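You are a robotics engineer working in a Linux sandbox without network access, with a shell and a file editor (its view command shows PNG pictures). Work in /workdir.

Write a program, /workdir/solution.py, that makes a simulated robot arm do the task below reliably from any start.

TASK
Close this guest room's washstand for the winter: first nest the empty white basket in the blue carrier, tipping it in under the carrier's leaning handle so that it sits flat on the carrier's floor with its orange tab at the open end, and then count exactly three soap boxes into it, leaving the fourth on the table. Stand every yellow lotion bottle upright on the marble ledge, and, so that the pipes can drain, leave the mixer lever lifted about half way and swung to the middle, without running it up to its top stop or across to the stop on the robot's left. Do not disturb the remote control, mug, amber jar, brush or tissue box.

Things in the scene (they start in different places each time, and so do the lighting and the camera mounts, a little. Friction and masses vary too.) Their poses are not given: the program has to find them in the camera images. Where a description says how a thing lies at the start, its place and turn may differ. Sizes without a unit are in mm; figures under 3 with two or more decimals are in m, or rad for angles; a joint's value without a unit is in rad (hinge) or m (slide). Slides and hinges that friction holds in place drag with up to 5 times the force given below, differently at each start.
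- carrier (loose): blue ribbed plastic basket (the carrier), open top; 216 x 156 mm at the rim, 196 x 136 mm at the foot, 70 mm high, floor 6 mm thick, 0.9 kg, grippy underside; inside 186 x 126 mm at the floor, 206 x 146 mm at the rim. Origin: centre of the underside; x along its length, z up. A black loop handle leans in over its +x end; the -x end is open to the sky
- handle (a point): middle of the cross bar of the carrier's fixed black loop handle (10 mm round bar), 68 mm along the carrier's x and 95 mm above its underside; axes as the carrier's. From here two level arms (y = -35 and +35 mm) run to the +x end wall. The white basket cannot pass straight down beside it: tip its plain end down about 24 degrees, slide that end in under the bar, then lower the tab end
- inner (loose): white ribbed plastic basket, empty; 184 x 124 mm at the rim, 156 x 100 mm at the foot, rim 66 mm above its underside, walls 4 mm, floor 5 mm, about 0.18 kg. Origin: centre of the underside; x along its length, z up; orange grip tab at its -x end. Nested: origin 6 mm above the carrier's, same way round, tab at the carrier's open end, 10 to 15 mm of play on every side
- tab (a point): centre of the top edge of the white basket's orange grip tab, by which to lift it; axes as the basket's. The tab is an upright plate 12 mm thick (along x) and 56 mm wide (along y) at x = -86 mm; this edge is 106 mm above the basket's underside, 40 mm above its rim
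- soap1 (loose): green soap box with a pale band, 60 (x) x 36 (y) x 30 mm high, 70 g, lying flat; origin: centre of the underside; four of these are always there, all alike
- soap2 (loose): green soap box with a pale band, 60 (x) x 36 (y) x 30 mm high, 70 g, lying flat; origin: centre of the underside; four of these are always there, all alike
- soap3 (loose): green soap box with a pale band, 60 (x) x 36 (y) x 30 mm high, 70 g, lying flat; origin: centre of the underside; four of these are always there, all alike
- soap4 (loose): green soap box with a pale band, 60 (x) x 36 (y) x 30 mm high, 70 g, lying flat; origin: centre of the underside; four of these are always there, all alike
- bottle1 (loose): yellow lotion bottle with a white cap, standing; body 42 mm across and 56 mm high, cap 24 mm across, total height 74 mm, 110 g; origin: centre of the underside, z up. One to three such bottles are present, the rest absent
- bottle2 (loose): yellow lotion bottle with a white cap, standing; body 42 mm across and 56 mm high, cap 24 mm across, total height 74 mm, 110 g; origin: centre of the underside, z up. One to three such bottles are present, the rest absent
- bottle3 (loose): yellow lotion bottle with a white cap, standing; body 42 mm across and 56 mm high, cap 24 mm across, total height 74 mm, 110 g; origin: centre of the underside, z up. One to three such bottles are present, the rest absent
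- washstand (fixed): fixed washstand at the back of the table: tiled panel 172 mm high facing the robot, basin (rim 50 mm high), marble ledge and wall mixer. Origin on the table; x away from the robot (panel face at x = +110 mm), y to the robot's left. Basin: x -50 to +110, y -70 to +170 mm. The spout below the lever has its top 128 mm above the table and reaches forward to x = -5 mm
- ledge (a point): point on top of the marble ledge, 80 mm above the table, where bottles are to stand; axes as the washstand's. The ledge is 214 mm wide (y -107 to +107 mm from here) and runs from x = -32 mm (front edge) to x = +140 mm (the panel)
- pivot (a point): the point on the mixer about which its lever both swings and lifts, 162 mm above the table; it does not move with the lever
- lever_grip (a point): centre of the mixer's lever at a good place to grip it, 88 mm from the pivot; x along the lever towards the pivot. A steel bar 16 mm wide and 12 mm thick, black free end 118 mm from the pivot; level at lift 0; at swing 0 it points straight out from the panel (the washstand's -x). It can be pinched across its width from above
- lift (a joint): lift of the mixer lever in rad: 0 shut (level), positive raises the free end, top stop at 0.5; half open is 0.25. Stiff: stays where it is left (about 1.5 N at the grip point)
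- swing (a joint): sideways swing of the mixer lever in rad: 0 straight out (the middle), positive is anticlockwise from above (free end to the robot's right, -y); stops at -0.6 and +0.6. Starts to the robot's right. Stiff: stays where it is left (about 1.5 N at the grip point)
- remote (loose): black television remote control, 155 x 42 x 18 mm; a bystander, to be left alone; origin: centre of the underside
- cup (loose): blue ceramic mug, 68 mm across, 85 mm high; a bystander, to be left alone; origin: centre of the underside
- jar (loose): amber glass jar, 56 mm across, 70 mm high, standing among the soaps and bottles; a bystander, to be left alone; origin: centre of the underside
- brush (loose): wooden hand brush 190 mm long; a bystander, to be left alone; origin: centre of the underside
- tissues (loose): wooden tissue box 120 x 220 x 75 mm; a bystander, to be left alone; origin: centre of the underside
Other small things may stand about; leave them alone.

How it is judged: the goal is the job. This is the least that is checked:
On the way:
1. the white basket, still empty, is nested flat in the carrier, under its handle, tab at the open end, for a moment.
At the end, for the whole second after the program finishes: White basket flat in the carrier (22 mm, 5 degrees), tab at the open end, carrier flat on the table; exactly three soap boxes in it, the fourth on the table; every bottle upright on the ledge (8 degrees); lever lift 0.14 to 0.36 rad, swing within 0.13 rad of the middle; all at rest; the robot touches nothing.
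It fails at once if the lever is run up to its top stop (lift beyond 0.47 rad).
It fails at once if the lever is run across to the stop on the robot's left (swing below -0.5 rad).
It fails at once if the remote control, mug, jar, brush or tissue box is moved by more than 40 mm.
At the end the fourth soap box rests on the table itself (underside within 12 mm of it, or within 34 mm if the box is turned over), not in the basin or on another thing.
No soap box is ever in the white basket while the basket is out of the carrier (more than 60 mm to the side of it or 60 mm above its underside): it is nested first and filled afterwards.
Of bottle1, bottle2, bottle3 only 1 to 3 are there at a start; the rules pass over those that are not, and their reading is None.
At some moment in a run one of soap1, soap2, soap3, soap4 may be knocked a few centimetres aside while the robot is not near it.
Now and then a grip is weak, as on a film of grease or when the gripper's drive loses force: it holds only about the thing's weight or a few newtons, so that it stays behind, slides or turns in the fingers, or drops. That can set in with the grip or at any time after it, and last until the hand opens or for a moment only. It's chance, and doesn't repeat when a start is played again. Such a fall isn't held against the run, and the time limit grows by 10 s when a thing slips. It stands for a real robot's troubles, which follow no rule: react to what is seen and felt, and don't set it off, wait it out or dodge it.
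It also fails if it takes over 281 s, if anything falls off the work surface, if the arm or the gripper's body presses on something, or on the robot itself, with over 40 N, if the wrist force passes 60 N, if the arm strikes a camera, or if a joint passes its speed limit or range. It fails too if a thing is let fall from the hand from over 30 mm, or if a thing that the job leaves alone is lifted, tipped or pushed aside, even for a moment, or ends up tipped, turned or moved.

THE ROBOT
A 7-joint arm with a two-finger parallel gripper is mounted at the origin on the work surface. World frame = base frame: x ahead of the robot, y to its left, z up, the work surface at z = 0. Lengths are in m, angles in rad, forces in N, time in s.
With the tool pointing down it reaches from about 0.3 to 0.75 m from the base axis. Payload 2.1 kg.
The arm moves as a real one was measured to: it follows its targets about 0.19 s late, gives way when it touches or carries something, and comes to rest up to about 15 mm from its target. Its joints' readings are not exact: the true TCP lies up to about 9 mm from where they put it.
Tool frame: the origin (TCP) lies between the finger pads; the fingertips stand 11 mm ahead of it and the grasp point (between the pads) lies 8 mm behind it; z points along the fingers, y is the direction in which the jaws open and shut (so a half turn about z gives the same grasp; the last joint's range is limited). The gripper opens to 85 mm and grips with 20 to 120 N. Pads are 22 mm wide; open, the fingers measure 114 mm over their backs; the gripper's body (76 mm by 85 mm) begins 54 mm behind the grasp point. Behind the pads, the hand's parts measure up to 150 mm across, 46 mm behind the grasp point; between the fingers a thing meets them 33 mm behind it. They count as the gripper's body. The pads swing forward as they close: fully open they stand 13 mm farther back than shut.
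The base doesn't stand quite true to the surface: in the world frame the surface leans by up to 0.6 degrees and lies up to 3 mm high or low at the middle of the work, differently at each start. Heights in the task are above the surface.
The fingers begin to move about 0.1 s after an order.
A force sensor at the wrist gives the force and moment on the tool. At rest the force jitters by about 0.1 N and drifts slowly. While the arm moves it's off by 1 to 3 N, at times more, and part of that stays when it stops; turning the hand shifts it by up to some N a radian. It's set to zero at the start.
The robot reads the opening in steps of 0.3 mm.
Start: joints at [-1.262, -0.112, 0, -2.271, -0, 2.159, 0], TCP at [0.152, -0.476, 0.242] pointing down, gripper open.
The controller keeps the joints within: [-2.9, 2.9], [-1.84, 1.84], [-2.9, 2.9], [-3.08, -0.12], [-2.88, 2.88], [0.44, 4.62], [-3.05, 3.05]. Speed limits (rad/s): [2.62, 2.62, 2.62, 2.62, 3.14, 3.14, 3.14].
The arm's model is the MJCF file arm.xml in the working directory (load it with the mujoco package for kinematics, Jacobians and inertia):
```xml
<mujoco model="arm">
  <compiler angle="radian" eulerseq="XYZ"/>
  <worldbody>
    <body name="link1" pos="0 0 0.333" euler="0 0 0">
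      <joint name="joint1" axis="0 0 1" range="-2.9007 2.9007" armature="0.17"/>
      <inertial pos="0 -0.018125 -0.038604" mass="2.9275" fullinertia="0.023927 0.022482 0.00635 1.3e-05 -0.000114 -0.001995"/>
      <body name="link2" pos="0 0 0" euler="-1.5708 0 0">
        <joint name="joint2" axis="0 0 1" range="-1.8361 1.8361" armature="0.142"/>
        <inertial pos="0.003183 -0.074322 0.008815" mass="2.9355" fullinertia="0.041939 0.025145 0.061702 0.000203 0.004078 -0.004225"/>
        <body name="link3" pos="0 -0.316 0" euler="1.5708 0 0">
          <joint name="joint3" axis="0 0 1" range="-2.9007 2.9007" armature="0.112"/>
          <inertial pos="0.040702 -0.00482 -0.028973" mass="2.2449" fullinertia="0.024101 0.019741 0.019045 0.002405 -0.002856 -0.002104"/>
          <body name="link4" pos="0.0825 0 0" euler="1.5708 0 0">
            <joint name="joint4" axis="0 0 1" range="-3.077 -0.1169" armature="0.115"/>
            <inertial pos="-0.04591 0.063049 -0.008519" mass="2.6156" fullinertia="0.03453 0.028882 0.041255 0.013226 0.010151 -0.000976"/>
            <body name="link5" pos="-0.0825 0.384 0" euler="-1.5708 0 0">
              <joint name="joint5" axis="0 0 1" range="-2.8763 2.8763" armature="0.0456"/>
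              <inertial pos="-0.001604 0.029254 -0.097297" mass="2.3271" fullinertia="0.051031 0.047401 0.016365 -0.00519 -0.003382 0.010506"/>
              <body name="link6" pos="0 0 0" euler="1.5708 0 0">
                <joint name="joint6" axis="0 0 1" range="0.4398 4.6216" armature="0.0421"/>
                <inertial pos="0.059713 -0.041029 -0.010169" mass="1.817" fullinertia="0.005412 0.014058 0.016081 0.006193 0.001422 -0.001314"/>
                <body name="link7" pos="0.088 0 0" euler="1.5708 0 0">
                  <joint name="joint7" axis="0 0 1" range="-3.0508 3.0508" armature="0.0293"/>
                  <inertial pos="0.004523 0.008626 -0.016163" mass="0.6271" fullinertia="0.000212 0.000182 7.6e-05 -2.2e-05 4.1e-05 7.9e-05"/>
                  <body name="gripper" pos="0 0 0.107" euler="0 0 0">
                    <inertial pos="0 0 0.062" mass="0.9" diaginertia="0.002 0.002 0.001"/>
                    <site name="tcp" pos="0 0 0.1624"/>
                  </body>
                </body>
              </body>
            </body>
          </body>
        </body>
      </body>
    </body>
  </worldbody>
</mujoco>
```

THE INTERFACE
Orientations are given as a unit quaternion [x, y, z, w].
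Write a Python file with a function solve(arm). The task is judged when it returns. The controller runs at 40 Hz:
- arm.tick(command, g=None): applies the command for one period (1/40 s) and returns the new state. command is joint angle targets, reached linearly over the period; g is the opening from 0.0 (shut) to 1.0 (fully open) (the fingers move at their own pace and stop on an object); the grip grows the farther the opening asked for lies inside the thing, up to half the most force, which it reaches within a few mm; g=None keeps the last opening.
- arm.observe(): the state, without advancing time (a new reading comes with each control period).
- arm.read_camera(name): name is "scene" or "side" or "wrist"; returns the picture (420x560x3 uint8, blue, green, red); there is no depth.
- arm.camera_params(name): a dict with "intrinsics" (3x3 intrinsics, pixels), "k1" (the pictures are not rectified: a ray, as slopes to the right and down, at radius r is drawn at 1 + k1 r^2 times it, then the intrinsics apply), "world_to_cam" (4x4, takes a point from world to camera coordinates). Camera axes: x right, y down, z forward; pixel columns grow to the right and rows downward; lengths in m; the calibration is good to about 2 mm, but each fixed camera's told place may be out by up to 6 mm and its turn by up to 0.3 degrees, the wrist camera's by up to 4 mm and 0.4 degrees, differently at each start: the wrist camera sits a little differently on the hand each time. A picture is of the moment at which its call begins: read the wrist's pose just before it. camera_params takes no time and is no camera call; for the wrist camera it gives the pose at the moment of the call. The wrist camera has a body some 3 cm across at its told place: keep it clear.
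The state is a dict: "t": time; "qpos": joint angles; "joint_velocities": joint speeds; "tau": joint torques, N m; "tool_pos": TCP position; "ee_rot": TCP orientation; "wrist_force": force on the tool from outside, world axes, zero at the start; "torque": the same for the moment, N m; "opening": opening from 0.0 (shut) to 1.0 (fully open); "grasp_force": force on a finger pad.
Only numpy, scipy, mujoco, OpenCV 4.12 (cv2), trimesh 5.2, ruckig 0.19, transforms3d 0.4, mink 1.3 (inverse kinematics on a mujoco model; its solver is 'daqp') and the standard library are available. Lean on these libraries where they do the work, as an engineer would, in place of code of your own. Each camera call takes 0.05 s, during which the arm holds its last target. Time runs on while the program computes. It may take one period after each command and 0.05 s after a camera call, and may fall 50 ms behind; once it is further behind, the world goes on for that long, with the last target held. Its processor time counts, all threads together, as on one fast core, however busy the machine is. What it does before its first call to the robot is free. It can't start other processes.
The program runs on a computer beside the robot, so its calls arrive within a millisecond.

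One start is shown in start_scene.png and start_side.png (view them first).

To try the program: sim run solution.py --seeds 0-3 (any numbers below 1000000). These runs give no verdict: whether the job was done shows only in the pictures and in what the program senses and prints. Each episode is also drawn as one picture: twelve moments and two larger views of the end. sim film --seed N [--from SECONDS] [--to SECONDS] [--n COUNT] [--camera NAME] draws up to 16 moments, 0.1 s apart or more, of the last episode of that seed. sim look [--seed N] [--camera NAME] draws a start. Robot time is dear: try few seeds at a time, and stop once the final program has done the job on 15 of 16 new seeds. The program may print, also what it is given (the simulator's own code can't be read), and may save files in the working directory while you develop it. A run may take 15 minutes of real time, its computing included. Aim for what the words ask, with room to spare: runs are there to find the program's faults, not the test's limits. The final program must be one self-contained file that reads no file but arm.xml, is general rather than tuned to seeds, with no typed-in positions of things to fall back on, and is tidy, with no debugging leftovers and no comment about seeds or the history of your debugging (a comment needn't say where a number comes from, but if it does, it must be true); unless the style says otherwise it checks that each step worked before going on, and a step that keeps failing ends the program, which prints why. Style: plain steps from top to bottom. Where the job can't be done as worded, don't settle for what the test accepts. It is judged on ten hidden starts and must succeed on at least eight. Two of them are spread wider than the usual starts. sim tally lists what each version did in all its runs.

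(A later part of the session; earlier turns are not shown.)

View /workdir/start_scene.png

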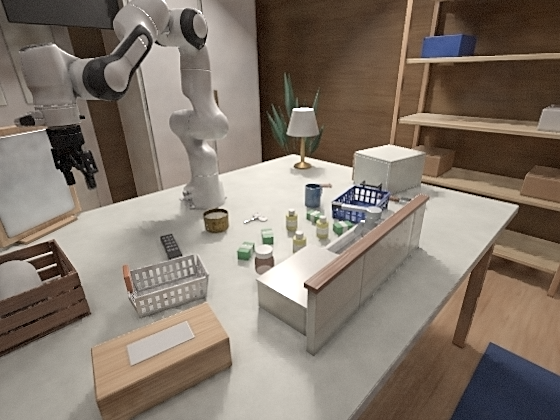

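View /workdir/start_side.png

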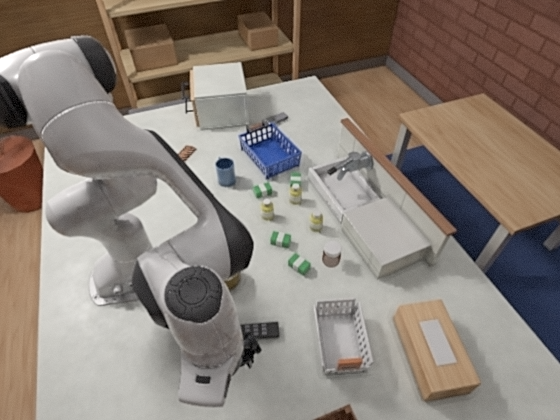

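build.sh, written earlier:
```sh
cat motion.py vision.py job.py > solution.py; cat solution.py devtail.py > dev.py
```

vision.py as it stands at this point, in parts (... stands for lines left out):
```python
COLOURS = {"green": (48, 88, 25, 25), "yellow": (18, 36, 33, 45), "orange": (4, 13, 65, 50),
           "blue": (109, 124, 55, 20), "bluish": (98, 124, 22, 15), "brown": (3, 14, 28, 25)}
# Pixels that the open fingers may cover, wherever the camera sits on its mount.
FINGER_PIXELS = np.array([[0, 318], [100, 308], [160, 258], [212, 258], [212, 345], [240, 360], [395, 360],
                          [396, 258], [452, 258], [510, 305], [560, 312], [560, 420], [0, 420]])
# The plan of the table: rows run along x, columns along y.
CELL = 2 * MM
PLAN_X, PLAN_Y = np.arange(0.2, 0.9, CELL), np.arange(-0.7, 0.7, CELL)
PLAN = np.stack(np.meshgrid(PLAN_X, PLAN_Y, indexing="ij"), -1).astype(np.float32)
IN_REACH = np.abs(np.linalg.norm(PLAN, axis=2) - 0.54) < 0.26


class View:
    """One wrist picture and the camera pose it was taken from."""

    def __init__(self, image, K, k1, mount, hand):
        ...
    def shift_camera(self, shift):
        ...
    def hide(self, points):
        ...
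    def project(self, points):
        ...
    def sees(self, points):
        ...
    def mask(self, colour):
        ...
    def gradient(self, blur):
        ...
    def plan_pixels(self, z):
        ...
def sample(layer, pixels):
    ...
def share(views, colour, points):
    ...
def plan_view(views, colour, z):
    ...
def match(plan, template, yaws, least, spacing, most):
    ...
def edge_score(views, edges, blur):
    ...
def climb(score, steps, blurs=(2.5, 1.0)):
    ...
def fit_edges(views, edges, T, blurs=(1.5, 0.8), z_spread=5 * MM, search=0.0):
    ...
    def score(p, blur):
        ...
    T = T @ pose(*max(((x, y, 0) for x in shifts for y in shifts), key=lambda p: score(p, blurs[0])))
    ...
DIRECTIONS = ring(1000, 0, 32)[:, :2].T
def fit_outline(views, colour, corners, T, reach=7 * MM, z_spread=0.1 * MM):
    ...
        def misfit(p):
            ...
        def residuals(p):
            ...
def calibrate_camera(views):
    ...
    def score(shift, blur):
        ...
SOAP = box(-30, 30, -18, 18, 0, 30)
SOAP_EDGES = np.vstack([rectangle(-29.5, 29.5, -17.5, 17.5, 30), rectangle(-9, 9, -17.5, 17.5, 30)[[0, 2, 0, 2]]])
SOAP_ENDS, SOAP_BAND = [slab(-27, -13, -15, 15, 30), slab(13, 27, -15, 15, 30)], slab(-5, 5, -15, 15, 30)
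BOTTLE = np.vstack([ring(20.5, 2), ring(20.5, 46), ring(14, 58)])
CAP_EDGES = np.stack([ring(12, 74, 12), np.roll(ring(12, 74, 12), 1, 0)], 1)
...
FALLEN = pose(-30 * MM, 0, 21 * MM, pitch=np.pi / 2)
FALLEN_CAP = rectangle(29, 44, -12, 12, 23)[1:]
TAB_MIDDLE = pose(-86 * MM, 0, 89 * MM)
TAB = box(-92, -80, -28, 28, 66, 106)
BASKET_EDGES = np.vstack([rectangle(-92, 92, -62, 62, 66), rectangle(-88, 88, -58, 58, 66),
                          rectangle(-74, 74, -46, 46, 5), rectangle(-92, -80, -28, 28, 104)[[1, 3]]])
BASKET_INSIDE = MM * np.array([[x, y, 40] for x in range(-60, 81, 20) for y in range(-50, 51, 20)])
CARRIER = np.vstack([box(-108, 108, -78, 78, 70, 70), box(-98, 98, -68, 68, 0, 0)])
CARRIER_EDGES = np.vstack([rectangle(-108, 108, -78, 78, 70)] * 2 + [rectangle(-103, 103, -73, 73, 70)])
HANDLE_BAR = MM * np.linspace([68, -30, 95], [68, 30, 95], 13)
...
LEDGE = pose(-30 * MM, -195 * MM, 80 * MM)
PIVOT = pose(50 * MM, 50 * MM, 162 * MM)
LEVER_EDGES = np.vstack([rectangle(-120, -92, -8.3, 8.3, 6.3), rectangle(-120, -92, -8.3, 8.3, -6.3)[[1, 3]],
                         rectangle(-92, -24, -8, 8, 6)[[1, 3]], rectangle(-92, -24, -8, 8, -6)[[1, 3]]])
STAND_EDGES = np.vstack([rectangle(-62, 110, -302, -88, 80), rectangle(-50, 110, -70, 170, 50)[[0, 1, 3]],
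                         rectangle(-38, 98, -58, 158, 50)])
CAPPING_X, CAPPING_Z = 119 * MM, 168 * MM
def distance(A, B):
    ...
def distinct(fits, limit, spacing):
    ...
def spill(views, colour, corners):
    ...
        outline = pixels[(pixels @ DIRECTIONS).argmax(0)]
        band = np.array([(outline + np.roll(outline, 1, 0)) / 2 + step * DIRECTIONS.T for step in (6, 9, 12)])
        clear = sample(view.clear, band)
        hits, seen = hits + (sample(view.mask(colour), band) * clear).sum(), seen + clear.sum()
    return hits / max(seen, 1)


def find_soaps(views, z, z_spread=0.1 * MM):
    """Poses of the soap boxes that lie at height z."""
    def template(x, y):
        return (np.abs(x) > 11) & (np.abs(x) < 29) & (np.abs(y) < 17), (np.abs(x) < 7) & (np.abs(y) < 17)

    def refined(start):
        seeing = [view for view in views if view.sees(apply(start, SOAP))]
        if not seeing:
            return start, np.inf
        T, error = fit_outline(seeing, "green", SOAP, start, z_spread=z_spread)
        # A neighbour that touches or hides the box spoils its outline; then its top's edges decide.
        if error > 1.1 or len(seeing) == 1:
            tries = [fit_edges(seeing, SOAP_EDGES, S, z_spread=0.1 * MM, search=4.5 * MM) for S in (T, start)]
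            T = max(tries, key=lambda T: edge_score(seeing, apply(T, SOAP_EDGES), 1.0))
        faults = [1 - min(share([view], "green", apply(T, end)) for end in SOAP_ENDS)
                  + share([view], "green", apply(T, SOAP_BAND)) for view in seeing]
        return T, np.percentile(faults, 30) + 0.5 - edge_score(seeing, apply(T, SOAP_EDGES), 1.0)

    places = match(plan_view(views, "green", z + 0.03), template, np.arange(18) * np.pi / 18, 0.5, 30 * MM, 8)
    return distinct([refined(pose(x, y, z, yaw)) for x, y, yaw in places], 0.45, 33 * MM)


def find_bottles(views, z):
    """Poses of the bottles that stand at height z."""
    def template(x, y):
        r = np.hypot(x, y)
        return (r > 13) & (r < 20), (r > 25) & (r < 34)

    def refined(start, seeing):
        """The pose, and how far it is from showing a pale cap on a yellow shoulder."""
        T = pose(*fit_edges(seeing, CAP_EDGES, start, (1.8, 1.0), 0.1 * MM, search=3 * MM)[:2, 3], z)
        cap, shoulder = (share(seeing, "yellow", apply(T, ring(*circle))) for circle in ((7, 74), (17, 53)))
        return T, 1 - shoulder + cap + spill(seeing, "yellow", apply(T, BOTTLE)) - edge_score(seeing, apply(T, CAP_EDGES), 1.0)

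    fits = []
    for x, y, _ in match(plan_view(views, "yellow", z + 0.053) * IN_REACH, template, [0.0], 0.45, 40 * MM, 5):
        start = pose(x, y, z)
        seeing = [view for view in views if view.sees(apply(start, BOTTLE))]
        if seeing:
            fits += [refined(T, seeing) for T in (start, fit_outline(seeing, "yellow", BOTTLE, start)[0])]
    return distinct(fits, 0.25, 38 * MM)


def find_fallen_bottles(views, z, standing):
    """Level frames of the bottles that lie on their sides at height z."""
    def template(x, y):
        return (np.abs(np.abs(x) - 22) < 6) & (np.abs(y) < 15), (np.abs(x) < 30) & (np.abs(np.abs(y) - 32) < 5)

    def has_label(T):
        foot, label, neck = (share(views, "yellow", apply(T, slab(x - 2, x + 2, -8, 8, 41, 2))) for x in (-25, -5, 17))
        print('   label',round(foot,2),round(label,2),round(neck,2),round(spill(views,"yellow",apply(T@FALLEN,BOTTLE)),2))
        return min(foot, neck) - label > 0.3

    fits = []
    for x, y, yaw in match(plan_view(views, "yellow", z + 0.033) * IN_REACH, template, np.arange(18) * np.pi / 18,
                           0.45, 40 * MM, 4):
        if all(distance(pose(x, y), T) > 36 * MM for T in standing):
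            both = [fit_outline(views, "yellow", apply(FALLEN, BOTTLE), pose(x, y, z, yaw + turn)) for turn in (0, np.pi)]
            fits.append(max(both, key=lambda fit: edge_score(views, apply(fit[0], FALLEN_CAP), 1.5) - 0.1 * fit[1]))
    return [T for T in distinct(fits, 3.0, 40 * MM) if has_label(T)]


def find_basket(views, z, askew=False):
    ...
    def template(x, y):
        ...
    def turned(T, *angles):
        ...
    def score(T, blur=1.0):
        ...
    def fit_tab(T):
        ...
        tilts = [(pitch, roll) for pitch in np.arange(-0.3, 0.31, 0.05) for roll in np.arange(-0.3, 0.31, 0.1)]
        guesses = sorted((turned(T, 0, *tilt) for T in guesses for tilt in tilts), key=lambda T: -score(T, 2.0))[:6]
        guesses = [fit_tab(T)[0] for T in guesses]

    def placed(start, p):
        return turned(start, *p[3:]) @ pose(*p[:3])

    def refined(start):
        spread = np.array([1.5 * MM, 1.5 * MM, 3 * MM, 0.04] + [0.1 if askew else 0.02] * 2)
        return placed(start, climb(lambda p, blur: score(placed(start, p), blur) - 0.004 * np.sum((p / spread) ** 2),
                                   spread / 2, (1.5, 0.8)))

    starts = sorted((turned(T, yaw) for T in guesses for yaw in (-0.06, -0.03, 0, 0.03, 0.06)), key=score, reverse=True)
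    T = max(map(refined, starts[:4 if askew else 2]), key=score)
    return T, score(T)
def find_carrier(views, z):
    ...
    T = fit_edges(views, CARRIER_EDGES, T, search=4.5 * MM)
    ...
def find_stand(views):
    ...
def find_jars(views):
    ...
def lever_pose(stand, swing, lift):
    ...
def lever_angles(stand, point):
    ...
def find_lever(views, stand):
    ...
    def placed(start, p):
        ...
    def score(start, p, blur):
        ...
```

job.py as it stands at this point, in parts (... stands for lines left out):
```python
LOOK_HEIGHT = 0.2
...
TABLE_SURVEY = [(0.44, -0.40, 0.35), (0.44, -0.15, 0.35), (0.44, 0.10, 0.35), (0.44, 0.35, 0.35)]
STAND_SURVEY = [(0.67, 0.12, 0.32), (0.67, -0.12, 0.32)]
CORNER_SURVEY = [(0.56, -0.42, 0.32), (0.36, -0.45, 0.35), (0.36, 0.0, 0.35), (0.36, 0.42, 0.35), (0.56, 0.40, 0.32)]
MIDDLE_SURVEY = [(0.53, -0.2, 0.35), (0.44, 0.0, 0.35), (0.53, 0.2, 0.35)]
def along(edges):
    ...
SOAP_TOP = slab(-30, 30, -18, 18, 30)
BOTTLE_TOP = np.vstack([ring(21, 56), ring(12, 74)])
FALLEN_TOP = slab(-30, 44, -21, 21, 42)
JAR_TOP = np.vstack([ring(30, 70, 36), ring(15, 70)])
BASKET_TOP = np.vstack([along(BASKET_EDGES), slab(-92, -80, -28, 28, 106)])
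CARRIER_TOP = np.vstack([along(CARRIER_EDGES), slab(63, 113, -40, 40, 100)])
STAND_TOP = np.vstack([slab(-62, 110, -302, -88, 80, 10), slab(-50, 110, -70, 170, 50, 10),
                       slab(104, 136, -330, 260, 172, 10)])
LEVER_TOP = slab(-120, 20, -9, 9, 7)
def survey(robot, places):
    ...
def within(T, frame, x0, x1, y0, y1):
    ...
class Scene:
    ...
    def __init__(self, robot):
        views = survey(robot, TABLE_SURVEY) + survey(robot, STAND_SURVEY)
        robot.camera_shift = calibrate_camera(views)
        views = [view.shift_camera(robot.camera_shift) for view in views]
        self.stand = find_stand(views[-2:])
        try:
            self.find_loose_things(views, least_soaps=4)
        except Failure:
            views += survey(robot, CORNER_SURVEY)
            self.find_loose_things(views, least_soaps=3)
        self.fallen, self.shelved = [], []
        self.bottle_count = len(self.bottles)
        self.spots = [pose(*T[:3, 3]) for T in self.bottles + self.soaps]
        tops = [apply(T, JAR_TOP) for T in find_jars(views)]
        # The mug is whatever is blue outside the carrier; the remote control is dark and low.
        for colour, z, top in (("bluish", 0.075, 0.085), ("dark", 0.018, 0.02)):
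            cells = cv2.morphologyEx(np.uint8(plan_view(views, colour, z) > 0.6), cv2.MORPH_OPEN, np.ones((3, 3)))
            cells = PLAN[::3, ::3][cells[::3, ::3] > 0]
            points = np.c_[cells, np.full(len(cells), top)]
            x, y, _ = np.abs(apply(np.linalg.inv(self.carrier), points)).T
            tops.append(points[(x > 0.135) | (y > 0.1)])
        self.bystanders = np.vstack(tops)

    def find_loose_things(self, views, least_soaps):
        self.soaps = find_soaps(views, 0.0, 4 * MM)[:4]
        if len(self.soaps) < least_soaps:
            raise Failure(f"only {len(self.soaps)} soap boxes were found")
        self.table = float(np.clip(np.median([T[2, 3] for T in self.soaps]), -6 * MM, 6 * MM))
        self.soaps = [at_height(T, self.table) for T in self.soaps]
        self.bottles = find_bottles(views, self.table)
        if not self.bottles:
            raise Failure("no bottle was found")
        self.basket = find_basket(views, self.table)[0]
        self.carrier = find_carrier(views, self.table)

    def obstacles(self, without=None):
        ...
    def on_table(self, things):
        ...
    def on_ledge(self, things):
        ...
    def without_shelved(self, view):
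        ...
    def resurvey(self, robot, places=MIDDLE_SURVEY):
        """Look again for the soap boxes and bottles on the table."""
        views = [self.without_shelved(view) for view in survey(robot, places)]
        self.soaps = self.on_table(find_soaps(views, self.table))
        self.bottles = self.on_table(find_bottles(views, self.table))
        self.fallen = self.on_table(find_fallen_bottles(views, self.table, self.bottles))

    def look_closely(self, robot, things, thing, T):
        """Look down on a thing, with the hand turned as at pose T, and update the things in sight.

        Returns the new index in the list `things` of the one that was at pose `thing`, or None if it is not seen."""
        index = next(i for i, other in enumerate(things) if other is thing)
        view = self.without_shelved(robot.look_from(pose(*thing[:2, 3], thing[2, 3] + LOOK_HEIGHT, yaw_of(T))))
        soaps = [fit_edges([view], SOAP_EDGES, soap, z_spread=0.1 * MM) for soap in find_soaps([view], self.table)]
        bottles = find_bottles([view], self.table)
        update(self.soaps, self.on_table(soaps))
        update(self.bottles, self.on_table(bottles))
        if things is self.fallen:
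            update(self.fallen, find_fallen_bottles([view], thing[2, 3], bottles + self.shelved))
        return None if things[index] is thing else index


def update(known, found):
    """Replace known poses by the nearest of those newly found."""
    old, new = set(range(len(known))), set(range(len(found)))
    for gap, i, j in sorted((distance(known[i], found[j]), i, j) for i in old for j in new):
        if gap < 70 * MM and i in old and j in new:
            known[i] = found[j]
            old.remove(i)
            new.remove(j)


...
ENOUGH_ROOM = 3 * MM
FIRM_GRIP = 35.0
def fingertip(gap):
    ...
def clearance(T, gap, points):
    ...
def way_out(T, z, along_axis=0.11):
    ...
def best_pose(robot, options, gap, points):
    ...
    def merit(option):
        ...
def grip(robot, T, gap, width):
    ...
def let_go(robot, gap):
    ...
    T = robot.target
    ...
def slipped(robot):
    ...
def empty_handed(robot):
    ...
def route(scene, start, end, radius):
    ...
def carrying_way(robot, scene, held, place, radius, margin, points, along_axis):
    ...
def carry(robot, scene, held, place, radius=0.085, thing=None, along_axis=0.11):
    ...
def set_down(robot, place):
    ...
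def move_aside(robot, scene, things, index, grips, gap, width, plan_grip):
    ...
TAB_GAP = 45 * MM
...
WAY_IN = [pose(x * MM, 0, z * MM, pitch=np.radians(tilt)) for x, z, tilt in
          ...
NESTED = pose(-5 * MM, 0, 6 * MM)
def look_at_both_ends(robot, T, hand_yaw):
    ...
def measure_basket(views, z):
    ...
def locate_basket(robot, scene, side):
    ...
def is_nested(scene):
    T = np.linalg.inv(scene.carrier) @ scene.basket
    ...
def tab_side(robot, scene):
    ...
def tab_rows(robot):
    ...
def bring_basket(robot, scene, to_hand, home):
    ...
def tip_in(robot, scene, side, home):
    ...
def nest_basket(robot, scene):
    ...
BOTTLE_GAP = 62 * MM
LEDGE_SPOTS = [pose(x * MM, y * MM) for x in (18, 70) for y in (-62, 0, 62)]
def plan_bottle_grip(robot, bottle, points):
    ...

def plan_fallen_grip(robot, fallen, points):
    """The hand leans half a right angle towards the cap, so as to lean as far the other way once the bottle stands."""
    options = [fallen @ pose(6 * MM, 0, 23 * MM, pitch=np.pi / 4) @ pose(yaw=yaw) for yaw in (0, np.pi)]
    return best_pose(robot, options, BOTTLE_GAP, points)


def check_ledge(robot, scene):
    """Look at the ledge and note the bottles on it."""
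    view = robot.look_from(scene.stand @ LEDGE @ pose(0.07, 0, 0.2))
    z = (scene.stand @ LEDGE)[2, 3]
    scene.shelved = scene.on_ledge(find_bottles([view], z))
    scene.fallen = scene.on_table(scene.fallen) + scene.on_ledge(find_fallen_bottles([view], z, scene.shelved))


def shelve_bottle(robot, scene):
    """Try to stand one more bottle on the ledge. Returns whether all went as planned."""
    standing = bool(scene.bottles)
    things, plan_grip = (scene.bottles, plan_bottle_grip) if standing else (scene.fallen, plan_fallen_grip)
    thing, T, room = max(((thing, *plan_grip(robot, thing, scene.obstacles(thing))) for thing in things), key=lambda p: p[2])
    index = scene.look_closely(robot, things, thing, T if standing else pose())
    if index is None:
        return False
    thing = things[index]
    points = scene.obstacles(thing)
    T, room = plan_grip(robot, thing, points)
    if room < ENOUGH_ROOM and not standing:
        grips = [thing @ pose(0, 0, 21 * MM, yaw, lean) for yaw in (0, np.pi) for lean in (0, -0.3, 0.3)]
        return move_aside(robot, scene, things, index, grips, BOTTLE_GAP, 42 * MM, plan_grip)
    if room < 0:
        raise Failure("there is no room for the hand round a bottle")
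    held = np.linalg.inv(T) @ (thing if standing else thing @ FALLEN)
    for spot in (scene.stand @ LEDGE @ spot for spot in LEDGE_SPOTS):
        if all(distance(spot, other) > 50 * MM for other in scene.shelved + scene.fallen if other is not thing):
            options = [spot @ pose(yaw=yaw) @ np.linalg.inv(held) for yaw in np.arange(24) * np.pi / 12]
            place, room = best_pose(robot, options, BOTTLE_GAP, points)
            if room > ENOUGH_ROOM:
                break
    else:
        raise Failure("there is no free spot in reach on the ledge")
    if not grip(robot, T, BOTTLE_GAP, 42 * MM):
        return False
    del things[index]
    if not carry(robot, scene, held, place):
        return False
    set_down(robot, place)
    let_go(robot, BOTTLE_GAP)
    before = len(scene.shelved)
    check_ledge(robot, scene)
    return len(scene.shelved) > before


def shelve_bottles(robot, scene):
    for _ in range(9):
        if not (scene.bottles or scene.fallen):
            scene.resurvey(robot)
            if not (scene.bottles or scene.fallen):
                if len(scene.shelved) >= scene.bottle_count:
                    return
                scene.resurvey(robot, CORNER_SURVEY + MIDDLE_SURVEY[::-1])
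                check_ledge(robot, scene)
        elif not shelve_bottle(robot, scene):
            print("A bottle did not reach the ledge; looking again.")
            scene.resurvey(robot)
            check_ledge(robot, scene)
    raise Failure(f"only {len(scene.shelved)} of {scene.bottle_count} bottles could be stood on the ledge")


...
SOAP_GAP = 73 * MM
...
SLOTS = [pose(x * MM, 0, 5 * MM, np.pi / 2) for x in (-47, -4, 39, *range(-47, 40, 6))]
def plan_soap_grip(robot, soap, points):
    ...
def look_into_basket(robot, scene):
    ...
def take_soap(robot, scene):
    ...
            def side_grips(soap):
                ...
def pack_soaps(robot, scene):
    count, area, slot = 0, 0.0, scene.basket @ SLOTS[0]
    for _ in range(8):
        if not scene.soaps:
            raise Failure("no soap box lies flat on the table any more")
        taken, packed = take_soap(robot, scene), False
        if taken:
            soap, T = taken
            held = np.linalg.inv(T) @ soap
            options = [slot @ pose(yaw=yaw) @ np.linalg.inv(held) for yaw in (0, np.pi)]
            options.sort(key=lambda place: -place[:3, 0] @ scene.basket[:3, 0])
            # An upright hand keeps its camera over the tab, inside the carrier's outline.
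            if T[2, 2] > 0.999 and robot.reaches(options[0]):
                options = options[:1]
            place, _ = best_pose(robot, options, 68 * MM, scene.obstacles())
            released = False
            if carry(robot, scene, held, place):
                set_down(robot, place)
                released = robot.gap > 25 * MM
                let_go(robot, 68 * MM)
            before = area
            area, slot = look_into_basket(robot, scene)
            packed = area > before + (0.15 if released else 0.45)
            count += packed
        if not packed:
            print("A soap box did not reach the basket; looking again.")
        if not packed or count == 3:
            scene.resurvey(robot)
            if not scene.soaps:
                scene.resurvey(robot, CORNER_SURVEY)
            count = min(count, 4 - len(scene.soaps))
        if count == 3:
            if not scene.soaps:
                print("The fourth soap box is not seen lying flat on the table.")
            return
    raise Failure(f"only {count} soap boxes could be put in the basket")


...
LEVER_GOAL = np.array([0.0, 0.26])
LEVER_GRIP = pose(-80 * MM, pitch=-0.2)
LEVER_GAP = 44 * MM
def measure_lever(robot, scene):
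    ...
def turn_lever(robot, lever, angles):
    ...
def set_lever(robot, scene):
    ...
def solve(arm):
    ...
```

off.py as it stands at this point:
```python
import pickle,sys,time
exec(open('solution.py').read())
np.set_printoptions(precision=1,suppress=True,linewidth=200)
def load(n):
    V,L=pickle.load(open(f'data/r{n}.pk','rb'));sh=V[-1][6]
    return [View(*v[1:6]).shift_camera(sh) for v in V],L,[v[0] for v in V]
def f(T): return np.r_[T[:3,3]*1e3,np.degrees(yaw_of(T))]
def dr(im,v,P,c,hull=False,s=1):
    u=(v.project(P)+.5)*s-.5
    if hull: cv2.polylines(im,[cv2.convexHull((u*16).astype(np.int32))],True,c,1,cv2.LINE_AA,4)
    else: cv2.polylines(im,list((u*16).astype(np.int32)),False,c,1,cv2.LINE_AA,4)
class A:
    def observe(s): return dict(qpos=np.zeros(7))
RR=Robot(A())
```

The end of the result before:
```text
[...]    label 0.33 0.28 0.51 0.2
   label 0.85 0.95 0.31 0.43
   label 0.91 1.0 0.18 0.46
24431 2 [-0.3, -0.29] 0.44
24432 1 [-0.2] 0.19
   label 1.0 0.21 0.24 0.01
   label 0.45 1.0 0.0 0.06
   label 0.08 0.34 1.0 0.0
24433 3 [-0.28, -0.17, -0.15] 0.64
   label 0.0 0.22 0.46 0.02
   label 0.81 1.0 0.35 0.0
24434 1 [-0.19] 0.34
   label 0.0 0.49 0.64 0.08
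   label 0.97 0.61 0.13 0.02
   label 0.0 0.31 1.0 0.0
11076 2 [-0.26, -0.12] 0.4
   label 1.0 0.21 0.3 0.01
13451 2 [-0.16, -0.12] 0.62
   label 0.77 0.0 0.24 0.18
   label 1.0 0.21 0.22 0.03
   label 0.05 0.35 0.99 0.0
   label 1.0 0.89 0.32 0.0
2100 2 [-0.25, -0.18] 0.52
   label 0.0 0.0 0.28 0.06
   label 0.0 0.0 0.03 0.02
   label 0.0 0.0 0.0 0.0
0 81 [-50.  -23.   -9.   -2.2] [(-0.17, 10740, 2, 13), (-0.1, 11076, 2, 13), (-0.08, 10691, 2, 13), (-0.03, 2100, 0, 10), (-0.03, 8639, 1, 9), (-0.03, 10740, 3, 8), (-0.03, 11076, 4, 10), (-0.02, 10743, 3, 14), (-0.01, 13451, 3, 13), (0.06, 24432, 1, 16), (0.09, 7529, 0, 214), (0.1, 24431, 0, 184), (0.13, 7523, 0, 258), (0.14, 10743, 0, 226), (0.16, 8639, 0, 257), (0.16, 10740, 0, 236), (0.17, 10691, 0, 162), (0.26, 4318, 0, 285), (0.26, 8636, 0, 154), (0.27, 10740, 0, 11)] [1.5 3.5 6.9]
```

```bash
cd /workdir && cat > d7.py <<'E'
exec(open('off.py').read())
ims=[]
for n in (7529,24431,7523,10743,8639,10740,10691,4318):
    V,L,t=load(n);v=V[0];im=v.image.copy();im[v.mask('yellow')>0]=(0,255,255)
    for T in find_bottles([v],0):
        dr(im,v,apply(T,BOTTLE),(255,0,255),True);print(n,f(T),[round(share([v], "yellow", apply(T, ring(*circle))),2) for circle in ((7, 74), (17, 53))],spill([v],'yellow',apply(T,BOTTLE)),edge_score([v], apply(T, CAP_EDGES), 1.0))
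    ims.append(im)
cv2.imwrite('m.png',np.vstack([np.hstack(ims[:4]),np.hstack(ims[4:])]))
print('fallen data')
for n in (7579,7580,7581,5036,2100,11076,13452):
    V,L,t=load(n)
    for i,v in enumerate(V):
        if i>=6:
            r=find_fallen_bottles([v],0,find_bottles([v],0))
            if r: print(n,i,[f(T) for T in r])
E
python d7.py
```

View /workdir/m.png

```text
7529 [ 257.7 -141.     0.     0. ] [np.float32(0.0), np.float32(0.73)] 0.048768084 0.2261286825959541
24431 [415.3 -60.1   0.    0. ] [np.float32(0.0), np.float32(1.0)] 0.0 0.031622776601683784
24431 [ 254.9 -138.8    0.     0. ] [np.float32(0.0), np.float32(0.75)] 0.05531591 0.20577565997682448
7523 [ 260.8 -139.2    0.     0. ] [np.float32(0.0), np.float32(0.71)] 0.035685133 0.2022812433101162
10743 [476.1 -87.2   0.    0. ] [np.float32(0.0), np.float32(0.76)] 0.070010446 0.4606663279855799
10743 [538.9 -57.7   0.    0. ] [np.float32(0.0), np.float32(0.84)] 0.14299287 0.3007432189517166
10743 [ 254.8 -134.8    0.     0. ] [np.float32(0.0), np.float32(0.71)] 0.05537661 0.20022655801527603
8639 [506.2 -81.    0.    0. ] [np.float32(0.0), np.float32(0.78)] 0.0 0.3861301106943802
8639 [ 255.7 -133.2    0.     0. ] [np.float32(0.0), np.float32(0.71)] 0.073344156 0.20541526361758025
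10740 [ 487.2 -190.7    0.     0. ] [np.float32(0.0), np.float32(0.74)] 0.0 0.4726306876046644
10740 [ 256.8 -134.5    0.     0. ] [np.float32(0.0), np.float32(0.69)] 0.07487638 0.22453292146761328
10691 [ 436.5 -240.9    0.     0. ] [np.float32(0.0), np.float32(0.75)] 0.0 0.5141184830239431
10691 [ 415.9 -140.1    0.     0. ] [np.float32(0.0), np.float32(0.75)] 0.0 0.5131461854413063
10691 [ 254.2 -139.7    0.     0. ] [np.float32(0.0), np.float32(0.73)] 0.085997686 0.19436302934648844
4318 [ 547.4 -154.7    0.     0. ] [np.float32(0.0), np.float32(0.76)] 0.0 0.3533820379340132
fallen data
   label 0.0 1.0 1.0 0.0
   label 0.78 0.0 0.26 0.19
   label 0.95 0.63 0.13 0.0
   label 0.06 0.35 0.99 0.0
   label 0.0 0.28 1.0 0.0
   label 1.0 0.0 1.0 0.0
5036 7 [array([512.7,  64.3,   0. ,  85. ])]
   label 1.0 0.0 1.0 0.0
   label 1.0 0.0 1.0 0.01
5036 8 [array([460.8, -64.2,   0. , -67.5]), array([516.6,  65.7,   0. ,  80.1])]
   label 1.0 0.0 1.0 0.0
   label 1.0 0.0 1.0 0.0
5036 9 [array([459.4, -64. ,  -0. , -66.3]), array([514. ,  66.2,   0. ,  80.6])]
   label 1.0 0.0 1.0 0.0
   label 1.0 0.0 1.0 0.0
5036 10 [array([460.2, -62.1,   0. , -64.5]), array([514.5,  65.9,   0. ,  79. ])]
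   label 1.0 0.0 1.0 0.0
   label 1.0 0.0 1.0 0.0
5036 11 [array([ 512.7,   59.5,    0. , -101.3]), array([459.7, -64.5,  -0. , -68.3])]
   label 1.0 0.0 1.0 0.0
   label 1.0 0.0 1.0 0.0
5036 12 [array([460.5, -64.1,   0. , -68. ]), array([516.5,  65.8,   0. ,  80.4])]
   label 1.0 0.0 1.0 0.0
   label 1.0 0.0 1.0 0.0
5036 13 [array([459.3, -64.3,   0. , -66.4]), array([514.6,  66.3,   0. ,  80. ])]
   label 1.0 0.0 1.0 0.0
   label 1.0 0.0 1.0 0.0
5036 14 [array([460.1, -62.4,   0. , -65.1]), array([514.6,  65.9,   0. ,  79. ])]
   label 1.0 0.0 1.0 0.0
5036 16 [array([459.8, -64.4,  -0. , -65.8])]
   label 0.0 0.84 0.77 0.15
   label 1.0 0.0 1.0 0.04
5036 17 [array([ 646.4, -280.4,   -0. ,   26.8])]
   label 1.0 0.0 1.0 0.0
5036 18 [array([515.1,  65.6,   0. ,  79.6])]
   label 1.0 0.0 1.0 0.03
   label 0.89 0.0 1.0 0.03
   label 1.0 0.0 0.64 0.54
5036 19 [array([ 655.8, -196.9,   -0. ,  -86.3]), array([ 642.5, -279.8,   -0. ,   56.6]), array([ 650.6, -240.5,    0. ,   83.2])]
   label 1.0 0.0 0.98 0.26
5036 20 [array([ 694.2, -239.4,    0. ,   89.7])]
   label 0.06 0.24 1.0 0.01
   label 1.0 0.0 1.0 0.0
11076 8 [array([455.3, 174.7,   0. , -96.9])]
   label 1.0 0.0 1.0 0.0
   label 1.0 0.0 1.0 0.0
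11076 9 [array([ 495.4, -212.7,   -0. , -177. ]), array([455.5, 174.6,   0. , -99.6])]
   label 1.0 0.0 1.0 0.0
11076 10 [array([ 497.3, -215. ,    0. , -176.9])]
   label 1.0 0.0 1.0 0.0
11076 11 [array([ 497.1, -216. ,    0. , -175.6])]
   label 1.0 0.0 0.71 0.04
11076 12 [array([ 648.7, -253. ,   -0. ,  -95.4])]
   label 1.0 0.0 1.0 0.0
11076 13 [array([455.5, 174.5,   0. , -96. ])]
   label 1.0 0.01 0.97 0.06
   label 0.97 0.0 1.0 0.04
   label 1.0 0.0 1.0 0.56
11076 14 [array([ 658.4, -165.4,   -0. ,   93.5]), array([ 656.1, -254.1,   -0. , -178.3]), array([ 660.2, -210.5,    0. ,  -92.3])]
   label 0.23 1.0 0.59 0.04
   label 0.9 0.0 1.0 0.02
11076 15 [array([ 709.7, -161.8,   -0. ,  -87.1])]
```

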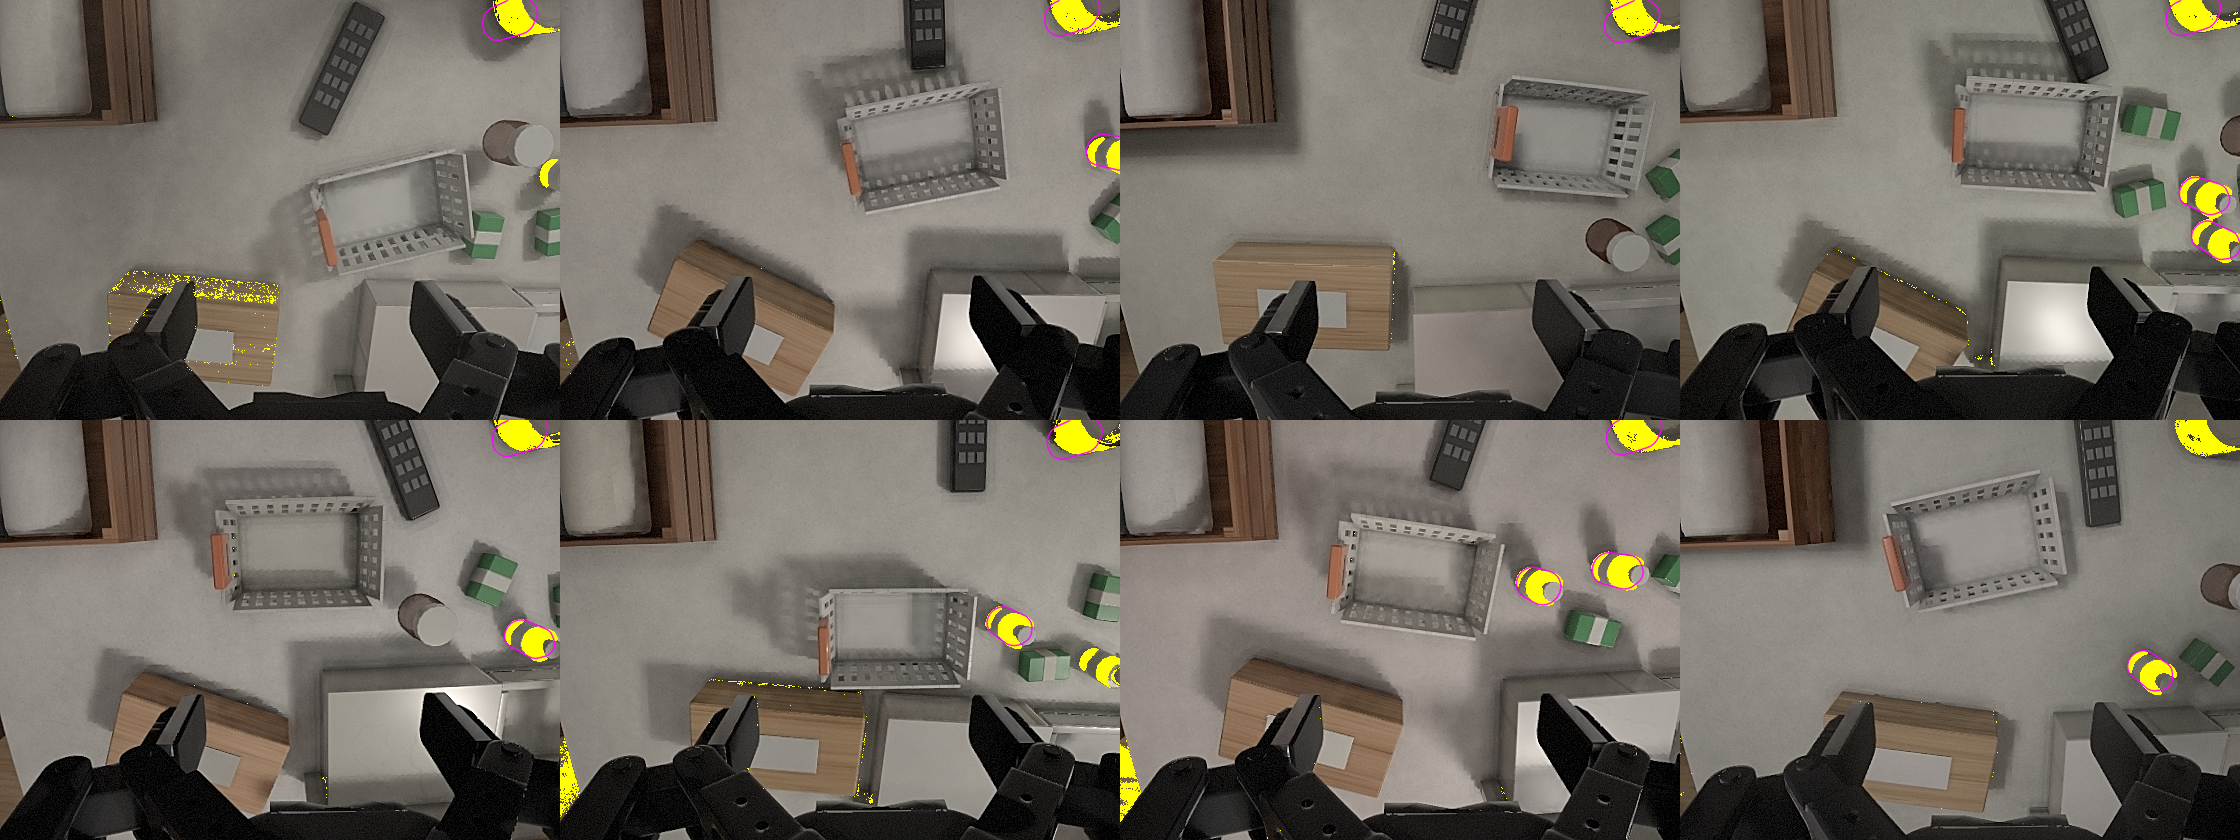

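```bash
cd /workdir && python - <<'E'
v=open('vision.py').read()
import re
v=re.sub(r"        print\('   label'.*\n","",v)
v=v.replace('return min(foot, neck) - label > 0.3','return min(foot, neck) - label > 0.6 and spill(views, "yellow", apply(T @ FALLEN, BOTTLE)) < 0.25')
v=v.replace('def has_label(T):\n','def is_bottle(T):\n').replace('if has_label(T)','if is_bottle(T)')
v=v.replace('np.abs(np.linalg.norm(PLAN, axis=2) - 0.54) < 0.26','np.abs(np.linalg.norm(PLAN, axis=2) - 0.565) < 0.235')
v=v.replace('''        return T, 1 - shoulder + cap + spill(seeing, "yellow", apply(T, BOTTLE)) - edge_score(seeing, apply(T, CAP_EDGES), 1.0)
''','''        fault = 1 - shoulder + cap + spill(seeing, "yellow", apply(T, BOTTLE))
        return T, fault - edge_score(seeing, apply(T, CAP_EDGES), 1.0)
''').replace('distinct(fits, 0.25, 38 * MM)','distinct(fits, 0.2, 38 * MM)')
v=v.replace('''        if error > 1.1 or len(seeing) == 1:''','''        if error > 1.2 or len(seeing) == 1:''')
v=v.replace('''    def refined(start):
        seeing = [view for view in views if view.sees(apply(start, SOAP))]''','''    def refined(start):
        """The pose, and how far it is from showing two green ends and a pale band."""
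        seeing = [view for view in views if view.sees(apply(start, SOAP))]''')
v=v.replace("# A neighbour that touches or hides the box spoils its outline; then its top's edges decide.","# A neighbour that touches or hides the box spoils its outline, but not the edges of its top.")
open('vision.py','w').write(v)
j=open('job.py').read()
j=j.replace('''        try:
            self.find_loose_things(views, least_soaps=4)
        except Failure:
            views += survey(robot, CORNER_SURVEY)
            self.find_loose_things(views, least_soaps=3)
''','''        try:
            self.find_loose_things(views)
        except Failure:
            views += survey(robot, CORNER_SURVEY)
            self.find_loose_things(views)
''')
j=j.replace('''    def find_loose_things(self, views, least_soaps):
        self.soaps = find_soaps(views, 0.0, 4 * MM)[:4]
        if len(self.soaps) < least_soaps:
''','''    def find_loose_things(self, views):
        # A box that is knocked during the survey may be missed or found twice; later looks put that right.
        self.soaps = find_soaps(views, 0.0, 4 * MM)
        if len(self.soaps) < 2:
''')
j=j.replace('''        self.fallen = self.on_table(find_fallen_bottles(views, self.table, self.bottles))
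''','''        self.fallen = self.on_ledge(self.fallen)
        self.bottle_count = max(self.bottle_count, len(self.shelved + self.bottles + self.fallen))
        if len(self.shelved + self.bottles + self.fallen) < self.bottle_count:
            self.fallen += self.on_table(find_fallen_bottles(views, self.table, self.bottles))
''')
j=j.replace('''        soaps = [fit_edges([view], SOAP_EDGES, soap, z_spread=0.1 * MM) for soap in find_soaps([view], self.table)]
        bottles = find_bottles([view], self.table)
        update(self.soaps, self.on_table(soaps))
''','''        bottles = find_bottles([view], self.table)
        update(self.soaps, self.on_table(find_soaps([view], self.table)))
''')
j=j.replace('''    """Replace known poses by the nearest of those newly found."""''','''    """Replace known poses by the nearest of those newly found, and add the rest."""''')
j=j.replace('''            new.remove(j)
''','''            new.remove(j)
    known += [found[j] for j in new]
''')
j=j.replace('''            scene.resurvey(robot)
            check_ledge(robot, scene)
    raise''','''            check_ledge(robot, scene)
            scene.resurvey(robot)
    raise''')
j=j.replace('''                scene.resurvey(robot, CORNER_SURVEY + MIDDLE_SURVEY[::-1])
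                check_ledge(robot, scene)
''','''                check_ledge(robot, scene)
                scene.resurvey(robot, CORNER_SURVEY + MIDDLE_SURVEY[::-1])
''')
j=j.replace('''            if not scene.soaps:
                scene.resurvey(robot, CORNER_SURVEY)
''','''            if len(scene.soaps) != 4 - count:
                scene.resurvey(robot, MIDDLE_SURVEY if scene.soaps else TABLE_SURVEY)
''')
open('job.py','w').write(j)
E
sh build.sh
cat > d8.py <<'E'
exec(open('off.py').read())
OLD={};exec(open('sol_v3.py').read(),OLD)
_d=distinct
LAST=[]
def distinct(fits,limit,spacing):
    k=_d(fits,9,spacing); LAST[:]=[(T,e) for T,e in fits if any(T is x for x in k)]; return _d(fits,limit,spacing)
for n in [4318,5239,24431,24432,24433,24434,13188,13189,13190,13192,17906,17995,11405]:
    V,L,t=load(n);raw=pickle.load(open(f'data/r{n}.pk','rb'))[0]
    z=float(np.median([T[2,3] for T in find_soaps(V[:6],0,4*MM)]))
    W=find_stand(V[4:6]);C=find_carrier(V[:6],z)
    ok=lambda T: not within(T,C,-108,108,-78,78) and not within(T,W,-55,140,-302,170)
    for i,v in enumerate(V):
        if i<6 or abs(v.hand[2,3]-.2)>.012: continue
        ov=OLD['View'](*raw[i][1:6]).shift_camera(raw[-1][6])
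        t0=time.time();s=find_soaps([v],z);ss=[(T,e) for T,e in LAST if ok(T)];b=find_bottles([v],z);bb=[(T,e) for T,e in LAST if ok(T)];dt=time.time()-t0
        os_=[OLD['fit_edges']([ov],SOAP_EDGES,T,z_spread=1e-4) for T in OLD['find_soaps']([ov],z)];ob=OLD['find_bottles']([ov],z)
        d=lambda T,O:min([distance(T,o)*1e3 for o in O]+[99])
        c=lambda T:'*' if distance(T,v.hand)<.02 else ''
        print(n,i,f'{dt:.2f}s','soap',' '.join(f'{c(T)}{e:.2f}/{d(T,os_):.1f}' for T,e in ss),f'(old {sum(map(ok,os_))})','| bottle',' '.join(f'{c(T)}{e:.2f}/{d(T,ob):.1f}' for T,e in bb),f'(old {sum(map(ok,ob))})')
E
python d8.py
```

```text
4318 9 0.37s soap -0.04/0.0 0.00/0.0 0.05/0.0 0.02/0.0 (old 4) | bottle  (old 0)
4318 10 0.25s soap 0.03/0.1 0.01/0.0 0.03/0.0 (old 3) | bottle  (old 0)
4318 11 0.35s soap 0.04/0.0 0.03/1.4 0.03/0.0 0.02/0.5 (old 4) | bottle  (old 0)
4318 12 0.36s soap -0.02/1.4 0.03/0.0 0.03/0.1 0.02/0.0 (old 4) | bottle  (old 0)
4318 13 0.52s soap 0.05/0.0 0.02/0.1 0.02/0.0 0.05/0.0 1.25/50.1 (old 4) | bottle -0.21/0.0 (old 1)
4318 14 0.39s soap 0.00/0.2 -0.01/0.0 0.01/0.0 (old 3) | bottle -0.07/0.2 (old 1)
5239 19 0.46s soap 0.04/0.1 0.03/0.5 0.06/0.0 (old 3) | bottle -0.52/0.0 *-0.23/0.1 (old 2)
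5239 21 0.34s soap 0.06/50.6 0.03/0.0 0.04/1.8 (old 2) | bottle *-0.26/0.0 (old 1)
5239 26 0.23s soap *0.06/2.7 0.06/0.0 (old 2) | bottle  (old 0)
5239 28 0.31s soap 0.04/52.4 *0.06/0.1 -0.00/0.1 (old 2) | bottle  (old 0)
5239 30 0.21s soap *0.05/0.0 0.05/0.0 (old 2) | bottle  (old 0)
5239 31 0.20s soap *0.03/0.0 0.01/0.1 (old 2) | bottle  (old 0)
5239 32 0.19s soap *0.03/0.0 0.07/0.0 (old 2) | bottle  (old 0)
24431 14 0.35s soap 0.02/0.1 0.04/0.1 (old 2) | bottle *-0.31/0.1 -0.09/0.3 (old 2)
24431 16 0.38s soap 0.05/1.1 -0.00/0.0 0.07/0.0 (old 3) | bottle *-0.27/0.0 (old 1)
24431 21 0.25s soap 0.02/0.0 *0.00/0.0 (old 2) | bottle  (old 0)
24431 23 0.23s soap 0.04/0.0 *0.04/0.0 (old 2) | bottle  (old 0)
24431 25 0.27s soap *0.00/0.1 (old 1) | bottle  (old 0)
24432 11 0.36s soap -0.03/0.1 0.03/0.0 0.01/0.0 0.29/72.1 (old 3) | bottle  (old 0)
24432 14 0.22s soap 0.03/0.0 (old 1) | bottle *-0.29/0.1 (old 1)
24432 19 0.30s soap *0.02/0.0 -0.00/0.1 (old 2) | bottle  (old 0)
24432 21 0.36s soap -0.01/0.0 *0.04/0.1 0.13/0.0 1.18/38.3 (old 3) | bottle  (old 0)
24432 23 0.20s soap *0.05/0.5 0.02/0.0 (old 2) | bottle  (old 0)
24433 14 0.41s soap 0.02/0.1 0.02/0.1 0.06/0.0 (old 3) | bottle *-0.29/0.1 (old 1)
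24433 16 0.43s soap 0.06/0.0 0.26/99.0 (old 1) | bottle *-0.29/0.1 -0.19/0.0 (old 2)
24433 18 0.32s soap 0.07/0.0 1.15/99.0 (old 1) | bottle *-0.30/0.0 (old 1)
24433 23 0.29s soap *0.03/0.1 0.05/0.0 0.13/0.1 (old 3) | bottle  (old 0)
24433 25 0.20s soap *0.05/0.0 (old 1) | bottle  (old 0)
24433 27 0.18s soap 0.05/0.0 *0.04/4.7 (old 2) | bottle  (old 0)
24433 28 0.18s soap *0.05/0.1 0.04/0.2 (old 2) | bottle  (old 0)
24434 14 0.28s soap -0.01/0.0 0.03/0.1 (old 2) | bottle *-0.29/0.0 (old 1)
24434 19 0.30s soap -0.01/0.0 -0.03/0.0 *0.02/1.3 (old 3) | bottle  (old 0)
24434 21 0.21s soap 0.00/0.1 *0.01/0.1 (old 2) | bottle  (old 0)
24434 23 0.20s soap *0.04/0.1 (old 1) | bottle  (old 0)
13188 11 0.43s soap 0.06/0.0 -0.00/0.0 0.36/97.0 1.17/63.7 (old 2) | bottle 0.97/99.0 (old 0)
13188 15 0.36s soap 0.05/0.0 0.58/99.0 (old 1) | bottle *-0.33/3.1 -0.10/0.5 (old 2)
13188 17 0.47s soap 0.03/0.1 0.04/6.9 0.68/43.4 (old 2) | bottle *-0.25/0.0 (old 1)
13188 19 0.12s soap *0.07/0.0 (old 1) | bottle  (old 0)
13188 20 0.30s soap 0.15/99.0 0.72/99.0 (old 0) | bottle  (old 0)
13188 21 0.31s soap 0.01/0.0 0.02/1.2 (old 2) | bottle  (old 0)
13188 22 0.46s soap 0.18/99.0 1.15/99.0 (old 0) | bottle  (old 0)
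13188 23 0.29s soap *0.07/0.0 0.08/0.0 1.24/38.7 (old 2) | bottle  (old 0)
13188 24 0.66s soap 0.12/99.0 (old 0) | bottle  (old 0)
13189 11 0.35s soap 0.01/0.1 0.10/6.0 0.11/0.0 (old 3) | bottle -0.13/0.1 (old 1)
13189 15 0.54s soap 0.02/0.0 0.03/0.1 1.18/0.2 (old 3) | bottle *-0.33/0.0 -0.22/0.0 -0.03/4.4 (old 3)
13189 17 0.45s soap 0.04/0.1 0.00/0.1 -0.00/0.0 (old 3) | bottle *-0.34/0.0 -0.20/0.1 (old 2)
13189 19 0.39s soap 0.02/0.0 0.10/1.4 (old 3) | bottle *-0.33/0.0 (old 1)
13189 21 0.21s soap *0.03/0.1 0.07/0.0 (old 2) | bottle  (old 0)
13189 22 0.21s soap  (old 0) | bottle  (old 0)
13189 23 0.29s soap 0.02/0.0 *0.01/0.0 0.08/0.6 (old 3) | bottle  (old 0)
13189 24 0.27s soap  (old 0) | bottle  (old 0)
13189 25 0.18s soap 0.04/0.0 *-0.02/0.0 (old 2) | bottle  (old 0)
13189 26 0.44s soap  (old 0) | bottle  (old 0)
13190 15 0.31s soap -0.02/0.0 0.03/0.0 (old 2) | bottle *-0.33/0.0 (old 1)
13190 17 0.34s soap 0.02/1.7 -0.01/0.1 0.04/0.0 (old 3) | bottle *-0.26/0.0 (old 1)
13190 19 0.10s soap *-0.03/0.1 (old 1) | bottle  (old 0)
13190 20 0.10s soap  (old 0) | bottle  (old 0)
13190 21 0.18s soap 0.01/0.0 *-0.03/0.0 (old 2) | bottle  (old 0)
13190 22 0.19s soap  (old 0) | bottle  (old 0)
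13190 23 0.18s soap *-0.06/0.1 -0.04/0.0 (old 2) | bottle  (old 0)
13190 24 0.26s soap  (old 0) | bottle  (old 0)
13192 15 0.47s soap 0.01/0.5 0.04/0.0 0.75/33.1 (old 3) | bottle *-0.26/0.1 -0.15/0.1 (old 2)
13192 17 0.18s soap  (old 0) | bottle *-0.27/0.0 -0.13/99.0 (old 1)
13192 19 0.26s soap 0.01/0.0 (old 1) | bottle *-0.33/0.0 (old 1)
13192 21 0.41s soap *0.02/0.0 0.01/0.0 0.02/0.0 0.92/36.1 (old 3) | bottle  (old 0)
13192 22 0.10s soap  (old 0) | bottle  (old 0)
13192 23 0.18s soap -0.01/0.1 *0.04/0.0 (old 2) | bottle  (old 0)
13192 24 0.16s soap  (old 0) | bottle  (old 0)
13192 25 0.17s soap *0.03/0.0 (old 1) | bottle  (old 0)
13192 26 0.26s soap  (old 0) | bottle  (old 0)
17906 15 0.46s soap 0.00/0.0 0.06/0.1 0.05/0.0 (old 3) | bottle *-0.33/0.2 -0.31/0.1 (old 2)
17906 17 0.59s soap -0.02/0.0 -0.00/0.1 0.07/0.0 0.15/99.0 (old 3) | bottle *-0.33/0.0 (old 1)
17906 19 0.21s soap *0.02/0.0 0.01/0.0 (old 2) | bottle  (old 0)
17906 20 0.12s soap  (old 0) | bottle  (old 0)
17906 21 0.13s soap *0.06/0.0 (old 1) | bottle  (old 0)
17906 22 0.22s soap  (old 0) | bottle  (old 0)
17906 23 0.29s soap *0.01/0.0 0.00/0.0 (old 2) | bottle  (old 0)
17906 24 0.44s soap  (old 0) | bottle  (old 0)
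17995 15 0.47s soap 0.03/0.0 0.03/0.0 0.65/43.0 (old 2) | bottle *-0.27/0.0 -0.02/4.0 (old 2)
17995 17 0.53s soap 0.03/0.0 0.02/0.0 0.04/0.0 0.85/39.6 0.72/99.0 (old 3) | bottle *-0.27/0.0 (old 1)
17995 19 0.39s soap *0.01/0.0 0.04/0.0 0.73/41.6 0.10/0.0 (old 3) | bottle  (old 0)
17995 20 0.12s soap  (old 0) | bottle  (old 0)
17995 21 0.32s soap *0.02/0.0 0.06/0.0 1.09/38.2 (old 2) | bottle  (old 0)
17995 22 0.25s soap  (old 0) | bottle  (old 0)
17995 23 0.30s soap *0.02/0.1 0.69/45.5 0.10/0.1 (old 2) | bottle  (old 0)
17995 24 0.47s soap  (old 0) | bottle  (old 0)
11405 15 0.63s soap 0.02/0.0 0.02/0.0 0.00/0.0 0.05/0.1 0.85/35.9 0.95/40.3 (old 4) | bottle *-0.29/0.1 (old 1)
11405 17 0.37s soap 0.01/6.6 -0.01/0.0 *-0.01/0.2 (old 3) | bottle  (old 0)
11405 18 0.21s soap 0.02/0.1 (old 1) | bottle  (old 0)
11405 19 0.13s soap *0.03/0.0 (old 1) | bottle  (old 0)
11405 20 0.19s soap  (old 0) | bottle  (old 0)
11405 21 0.25s soap 0.00/0.1 *0.03/0.0 0.95/36.0 (old 2) | bottle  (old 1)
11405 22 0.29s soap  (old 0) | bottle  (old 0)
```

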